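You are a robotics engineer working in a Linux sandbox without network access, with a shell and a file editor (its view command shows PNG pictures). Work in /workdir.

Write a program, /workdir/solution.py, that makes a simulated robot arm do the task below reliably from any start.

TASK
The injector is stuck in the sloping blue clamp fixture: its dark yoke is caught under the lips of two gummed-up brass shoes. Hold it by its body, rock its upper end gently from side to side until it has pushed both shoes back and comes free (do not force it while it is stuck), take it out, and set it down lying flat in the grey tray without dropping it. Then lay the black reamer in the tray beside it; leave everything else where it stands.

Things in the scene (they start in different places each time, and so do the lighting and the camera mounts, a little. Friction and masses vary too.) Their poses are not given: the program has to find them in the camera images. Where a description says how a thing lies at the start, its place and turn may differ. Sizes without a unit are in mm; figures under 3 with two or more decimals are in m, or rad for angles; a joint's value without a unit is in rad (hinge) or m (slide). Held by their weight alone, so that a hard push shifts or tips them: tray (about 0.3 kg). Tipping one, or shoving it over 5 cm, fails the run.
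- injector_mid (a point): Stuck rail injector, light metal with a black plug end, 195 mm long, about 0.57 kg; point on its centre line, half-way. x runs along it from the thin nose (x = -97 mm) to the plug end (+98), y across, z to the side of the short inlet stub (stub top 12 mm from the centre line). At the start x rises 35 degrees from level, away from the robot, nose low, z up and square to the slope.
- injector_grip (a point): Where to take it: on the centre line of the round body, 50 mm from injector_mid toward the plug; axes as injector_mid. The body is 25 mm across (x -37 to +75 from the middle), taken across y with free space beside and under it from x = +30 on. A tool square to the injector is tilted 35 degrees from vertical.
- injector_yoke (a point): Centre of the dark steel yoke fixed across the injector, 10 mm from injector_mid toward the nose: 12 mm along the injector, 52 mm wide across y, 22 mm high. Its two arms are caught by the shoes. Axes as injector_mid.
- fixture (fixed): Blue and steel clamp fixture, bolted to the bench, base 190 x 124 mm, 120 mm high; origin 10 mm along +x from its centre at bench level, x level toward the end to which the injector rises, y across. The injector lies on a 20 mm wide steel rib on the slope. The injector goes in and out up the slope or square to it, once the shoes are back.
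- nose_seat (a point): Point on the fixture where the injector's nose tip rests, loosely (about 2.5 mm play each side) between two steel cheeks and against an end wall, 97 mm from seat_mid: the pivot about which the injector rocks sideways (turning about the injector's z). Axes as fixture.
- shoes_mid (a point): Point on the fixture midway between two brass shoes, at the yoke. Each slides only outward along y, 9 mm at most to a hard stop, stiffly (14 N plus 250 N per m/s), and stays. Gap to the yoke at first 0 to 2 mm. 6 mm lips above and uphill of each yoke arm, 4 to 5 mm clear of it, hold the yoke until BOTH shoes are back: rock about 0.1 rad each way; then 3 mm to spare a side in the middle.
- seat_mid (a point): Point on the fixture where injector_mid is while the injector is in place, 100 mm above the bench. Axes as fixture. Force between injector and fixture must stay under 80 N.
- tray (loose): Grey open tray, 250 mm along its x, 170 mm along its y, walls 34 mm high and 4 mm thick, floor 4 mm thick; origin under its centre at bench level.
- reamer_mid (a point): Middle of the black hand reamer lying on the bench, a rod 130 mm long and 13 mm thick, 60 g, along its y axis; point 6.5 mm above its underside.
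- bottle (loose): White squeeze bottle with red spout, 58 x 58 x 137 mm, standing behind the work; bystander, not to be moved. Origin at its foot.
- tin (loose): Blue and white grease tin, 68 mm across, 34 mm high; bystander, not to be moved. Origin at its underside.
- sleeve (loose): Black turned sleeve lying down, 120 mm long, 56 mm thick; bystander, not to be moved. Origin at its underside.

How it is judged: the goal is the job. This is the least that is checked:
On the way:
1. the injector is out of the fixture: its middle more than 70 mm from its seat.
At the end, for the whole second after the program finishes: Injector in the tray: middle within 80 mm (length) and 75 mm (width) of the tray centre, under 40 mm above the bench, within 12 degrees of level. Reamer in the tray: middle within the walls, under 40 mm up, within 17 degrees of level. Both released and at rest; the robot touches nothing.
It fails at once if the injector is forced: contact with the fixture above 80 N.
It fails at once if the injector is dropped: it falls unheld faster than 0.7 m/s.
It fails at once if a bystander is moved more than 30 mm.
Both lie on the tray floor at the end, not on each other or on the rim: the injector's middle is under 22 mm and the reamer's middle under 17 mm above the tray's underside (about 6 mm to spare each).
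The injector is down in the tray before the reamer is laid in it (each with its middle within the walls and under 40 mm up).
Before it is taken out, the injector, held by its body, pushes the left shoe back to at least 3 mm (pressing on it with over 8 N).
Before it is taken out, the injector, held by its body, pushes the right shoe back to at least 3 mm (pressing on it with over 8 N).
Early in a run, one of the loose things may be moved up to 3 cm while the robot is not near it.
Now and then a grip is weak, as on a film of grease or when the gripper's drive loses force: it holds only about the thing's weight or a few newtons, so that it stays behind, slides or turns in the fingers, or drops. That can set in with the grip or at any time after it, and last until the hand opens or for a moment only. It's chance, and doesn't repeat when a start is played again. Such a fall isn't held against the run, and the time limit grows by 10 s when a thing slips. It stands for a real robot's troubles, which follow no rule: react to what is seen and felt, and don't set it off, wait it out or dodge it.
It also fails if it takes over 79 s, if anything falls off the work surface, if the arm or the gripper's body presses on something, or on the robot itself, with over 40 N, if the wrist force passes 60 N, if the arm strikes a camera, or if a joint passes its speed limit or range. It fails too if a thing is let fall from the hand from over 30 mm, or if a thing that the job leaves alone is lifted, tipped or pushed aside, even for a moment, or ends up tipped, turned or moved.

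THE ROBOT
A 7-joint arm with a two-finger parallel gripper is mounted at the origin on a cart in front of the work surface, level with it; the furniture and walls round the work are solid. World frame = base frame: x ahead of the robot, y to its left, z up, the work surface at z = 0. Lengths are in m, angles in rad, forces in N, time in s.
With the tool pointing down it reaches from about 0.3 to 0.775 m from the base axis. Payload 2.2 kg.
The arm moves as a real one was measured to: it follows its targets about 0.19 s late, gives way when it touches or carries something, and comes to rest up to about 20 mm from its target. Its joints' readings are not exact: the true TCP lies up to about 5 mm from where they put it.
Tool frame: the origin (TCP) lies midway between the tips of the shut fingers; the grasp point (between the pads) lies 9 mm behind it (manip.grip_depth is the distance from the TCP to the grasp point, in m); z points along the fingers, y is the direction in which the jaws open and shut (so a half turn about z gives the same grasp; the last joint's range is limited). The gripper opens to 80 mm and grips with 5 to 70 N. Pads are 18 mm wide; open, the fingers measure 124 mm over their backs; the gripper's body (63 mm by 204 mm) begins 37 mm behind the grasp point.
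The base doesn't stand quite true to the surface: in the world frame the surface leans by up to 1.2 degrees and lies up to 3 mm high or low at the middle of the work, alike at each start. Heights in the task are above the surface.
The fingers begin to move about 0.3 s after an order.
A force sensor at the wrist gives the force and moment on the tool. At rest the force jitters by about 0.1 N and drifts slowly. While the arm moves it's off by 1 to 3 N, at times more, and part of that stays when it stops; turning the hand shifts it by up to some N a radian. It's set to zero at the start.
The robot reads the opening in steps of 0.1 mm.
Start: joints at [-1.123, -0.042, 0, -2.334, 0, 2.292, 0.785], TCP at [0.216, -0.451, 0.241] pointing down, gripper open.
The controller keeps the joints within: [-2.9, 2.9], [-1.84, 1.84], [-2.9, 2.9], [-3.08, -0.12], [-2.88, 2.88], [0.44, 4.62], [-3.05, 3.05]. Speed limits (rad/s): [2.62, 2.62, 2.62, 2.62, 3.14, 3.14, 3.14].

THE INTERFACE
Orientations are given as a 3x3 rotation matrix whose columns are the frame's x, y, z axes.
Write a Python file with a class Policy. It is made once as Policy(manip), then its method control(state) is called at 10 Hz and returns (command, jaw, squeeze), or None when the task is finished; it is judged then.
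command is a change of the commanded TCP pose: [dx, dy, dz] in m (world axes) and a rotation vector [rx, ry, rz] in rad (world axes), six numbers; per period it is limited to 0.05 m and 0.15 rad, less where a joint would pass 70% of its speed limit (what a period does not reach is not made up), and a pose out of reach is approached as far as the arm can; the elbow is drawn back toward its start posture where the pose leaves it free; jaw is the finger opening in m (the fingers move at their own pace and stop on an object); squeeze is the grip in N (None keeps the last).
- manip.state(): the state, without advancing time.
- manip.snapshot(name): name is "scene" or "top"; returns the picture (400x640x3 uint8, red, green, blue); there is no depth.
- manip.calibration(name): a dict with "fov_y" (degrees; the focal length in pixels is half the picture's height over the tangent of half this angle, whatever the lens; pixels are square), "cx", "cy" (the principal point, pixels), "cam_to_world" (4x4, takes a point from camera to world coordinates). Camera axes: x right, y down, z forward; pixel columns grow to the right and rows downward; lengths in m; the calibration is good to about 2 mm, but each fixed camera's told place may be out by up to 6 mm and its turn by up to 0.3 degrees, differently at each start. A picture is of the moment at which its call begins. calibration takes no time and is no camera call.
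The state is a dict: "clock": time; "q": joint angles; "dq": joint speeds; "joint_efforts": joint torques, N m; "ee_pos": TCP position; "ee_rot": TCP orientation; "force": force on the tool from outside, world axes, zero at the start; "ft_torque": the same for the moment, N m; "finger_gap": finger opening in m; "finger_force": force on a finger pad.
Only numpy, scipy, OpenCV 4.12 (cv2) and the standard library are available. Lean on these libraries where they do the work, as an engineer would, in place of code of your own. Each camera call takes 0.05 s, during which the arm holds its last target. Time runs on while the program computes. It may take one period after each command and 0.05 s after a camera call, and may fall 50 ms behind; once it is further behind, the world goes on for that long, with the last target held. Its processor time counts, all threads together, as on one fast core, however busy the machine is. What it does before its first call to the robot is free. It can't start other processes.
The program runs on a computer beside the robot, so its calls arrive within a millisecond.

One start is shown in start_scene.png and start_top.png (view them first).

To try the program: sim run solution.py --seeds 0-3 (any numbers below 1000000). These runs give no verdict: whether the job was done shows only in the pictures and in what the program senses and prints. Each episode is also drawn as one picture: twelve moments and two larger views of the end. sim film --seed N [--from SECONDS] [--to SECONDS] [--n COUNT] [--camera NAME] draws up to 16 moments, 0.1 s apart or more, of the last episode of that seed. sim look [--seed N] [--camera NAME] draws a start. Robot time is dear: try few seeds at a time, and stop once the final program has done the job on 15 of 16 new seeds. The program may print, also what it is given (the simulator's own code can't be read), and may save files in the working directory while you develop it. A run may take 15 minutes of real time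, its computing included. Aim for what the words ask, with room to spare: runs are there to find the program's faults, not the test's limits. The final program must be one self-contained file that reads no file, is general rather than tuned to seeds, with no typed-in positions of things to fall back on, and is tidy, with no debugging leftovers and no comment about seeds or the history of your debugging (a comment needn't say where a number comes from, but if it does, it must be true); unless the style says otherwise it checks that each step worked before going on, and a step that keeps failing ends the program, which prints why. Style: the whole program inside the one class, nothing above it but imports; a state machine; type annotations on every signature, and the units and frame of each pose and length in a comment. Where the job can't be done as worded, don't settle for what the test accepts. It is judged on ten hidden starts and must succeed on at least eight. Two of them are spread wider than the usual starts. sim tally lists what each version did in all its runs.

View /workdir/start_scene.png

View /workdir/start_top.png

```bash
cd /workdir; ls -la; sim --help; sim run --help; sim look --help; sim film --help; nproc; python3 -c "import sys;print(sys.version)"; pip list 2>/dev/null
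```

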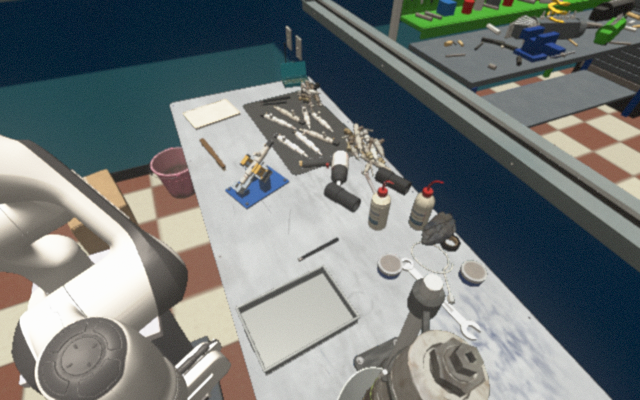

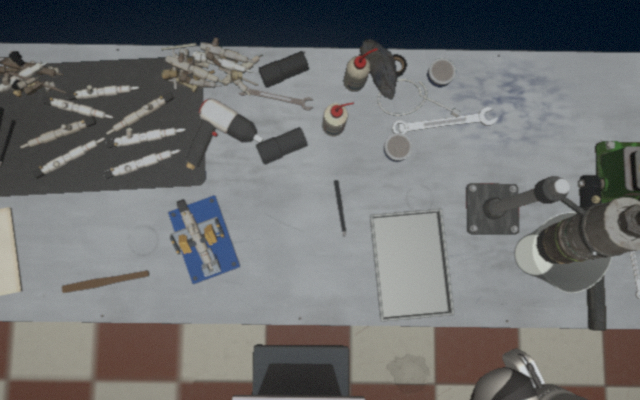

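```text
total 832
drwxr-xr-x  3 agent agent   4096 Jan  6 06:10 .
drwxr-xr-x 23 root  root    4096 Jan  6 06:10 ..
drwxr-xr-x  2 agent agent   4096 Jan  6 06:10 pics
-rw-r--r--  1 agent agent 453361 Jan  1  1970 start_scene.png
-rw-r--r--  1 agent agent 381503 Jan  1  1970 start_top.png
usage: sim [-h] {run,look,film,tally} ...

positional arguments:
  {run,look,film,tally}

options:
  -h, --help            show this help message and exit
usage: sim run [-h] [--seeds SEEDS] [--film] program

positional arguments:
  program

options:
  -h, --help     show this help message and exit
  --seeds SEEDS
  --film
usage: sim look [-h] [--seed SEED] [--camera CAMERA]

options:
  -h, --help       show this help message and exit
  --seed SEED
  --camera CAMERA
usage: sim film [-h] [--seed SEED] [--from START] [--to STOP] [--n N]
                [--camera CAMERA]

options:
  -h, --help       show this help message and exit
  --seed SEED
  --from START
  --to STOP
  --n N
  --camera CAMERA
4
3.13.15 (main, Aug  5 2026, 12:25:43) [GCC 15.3.0]
```

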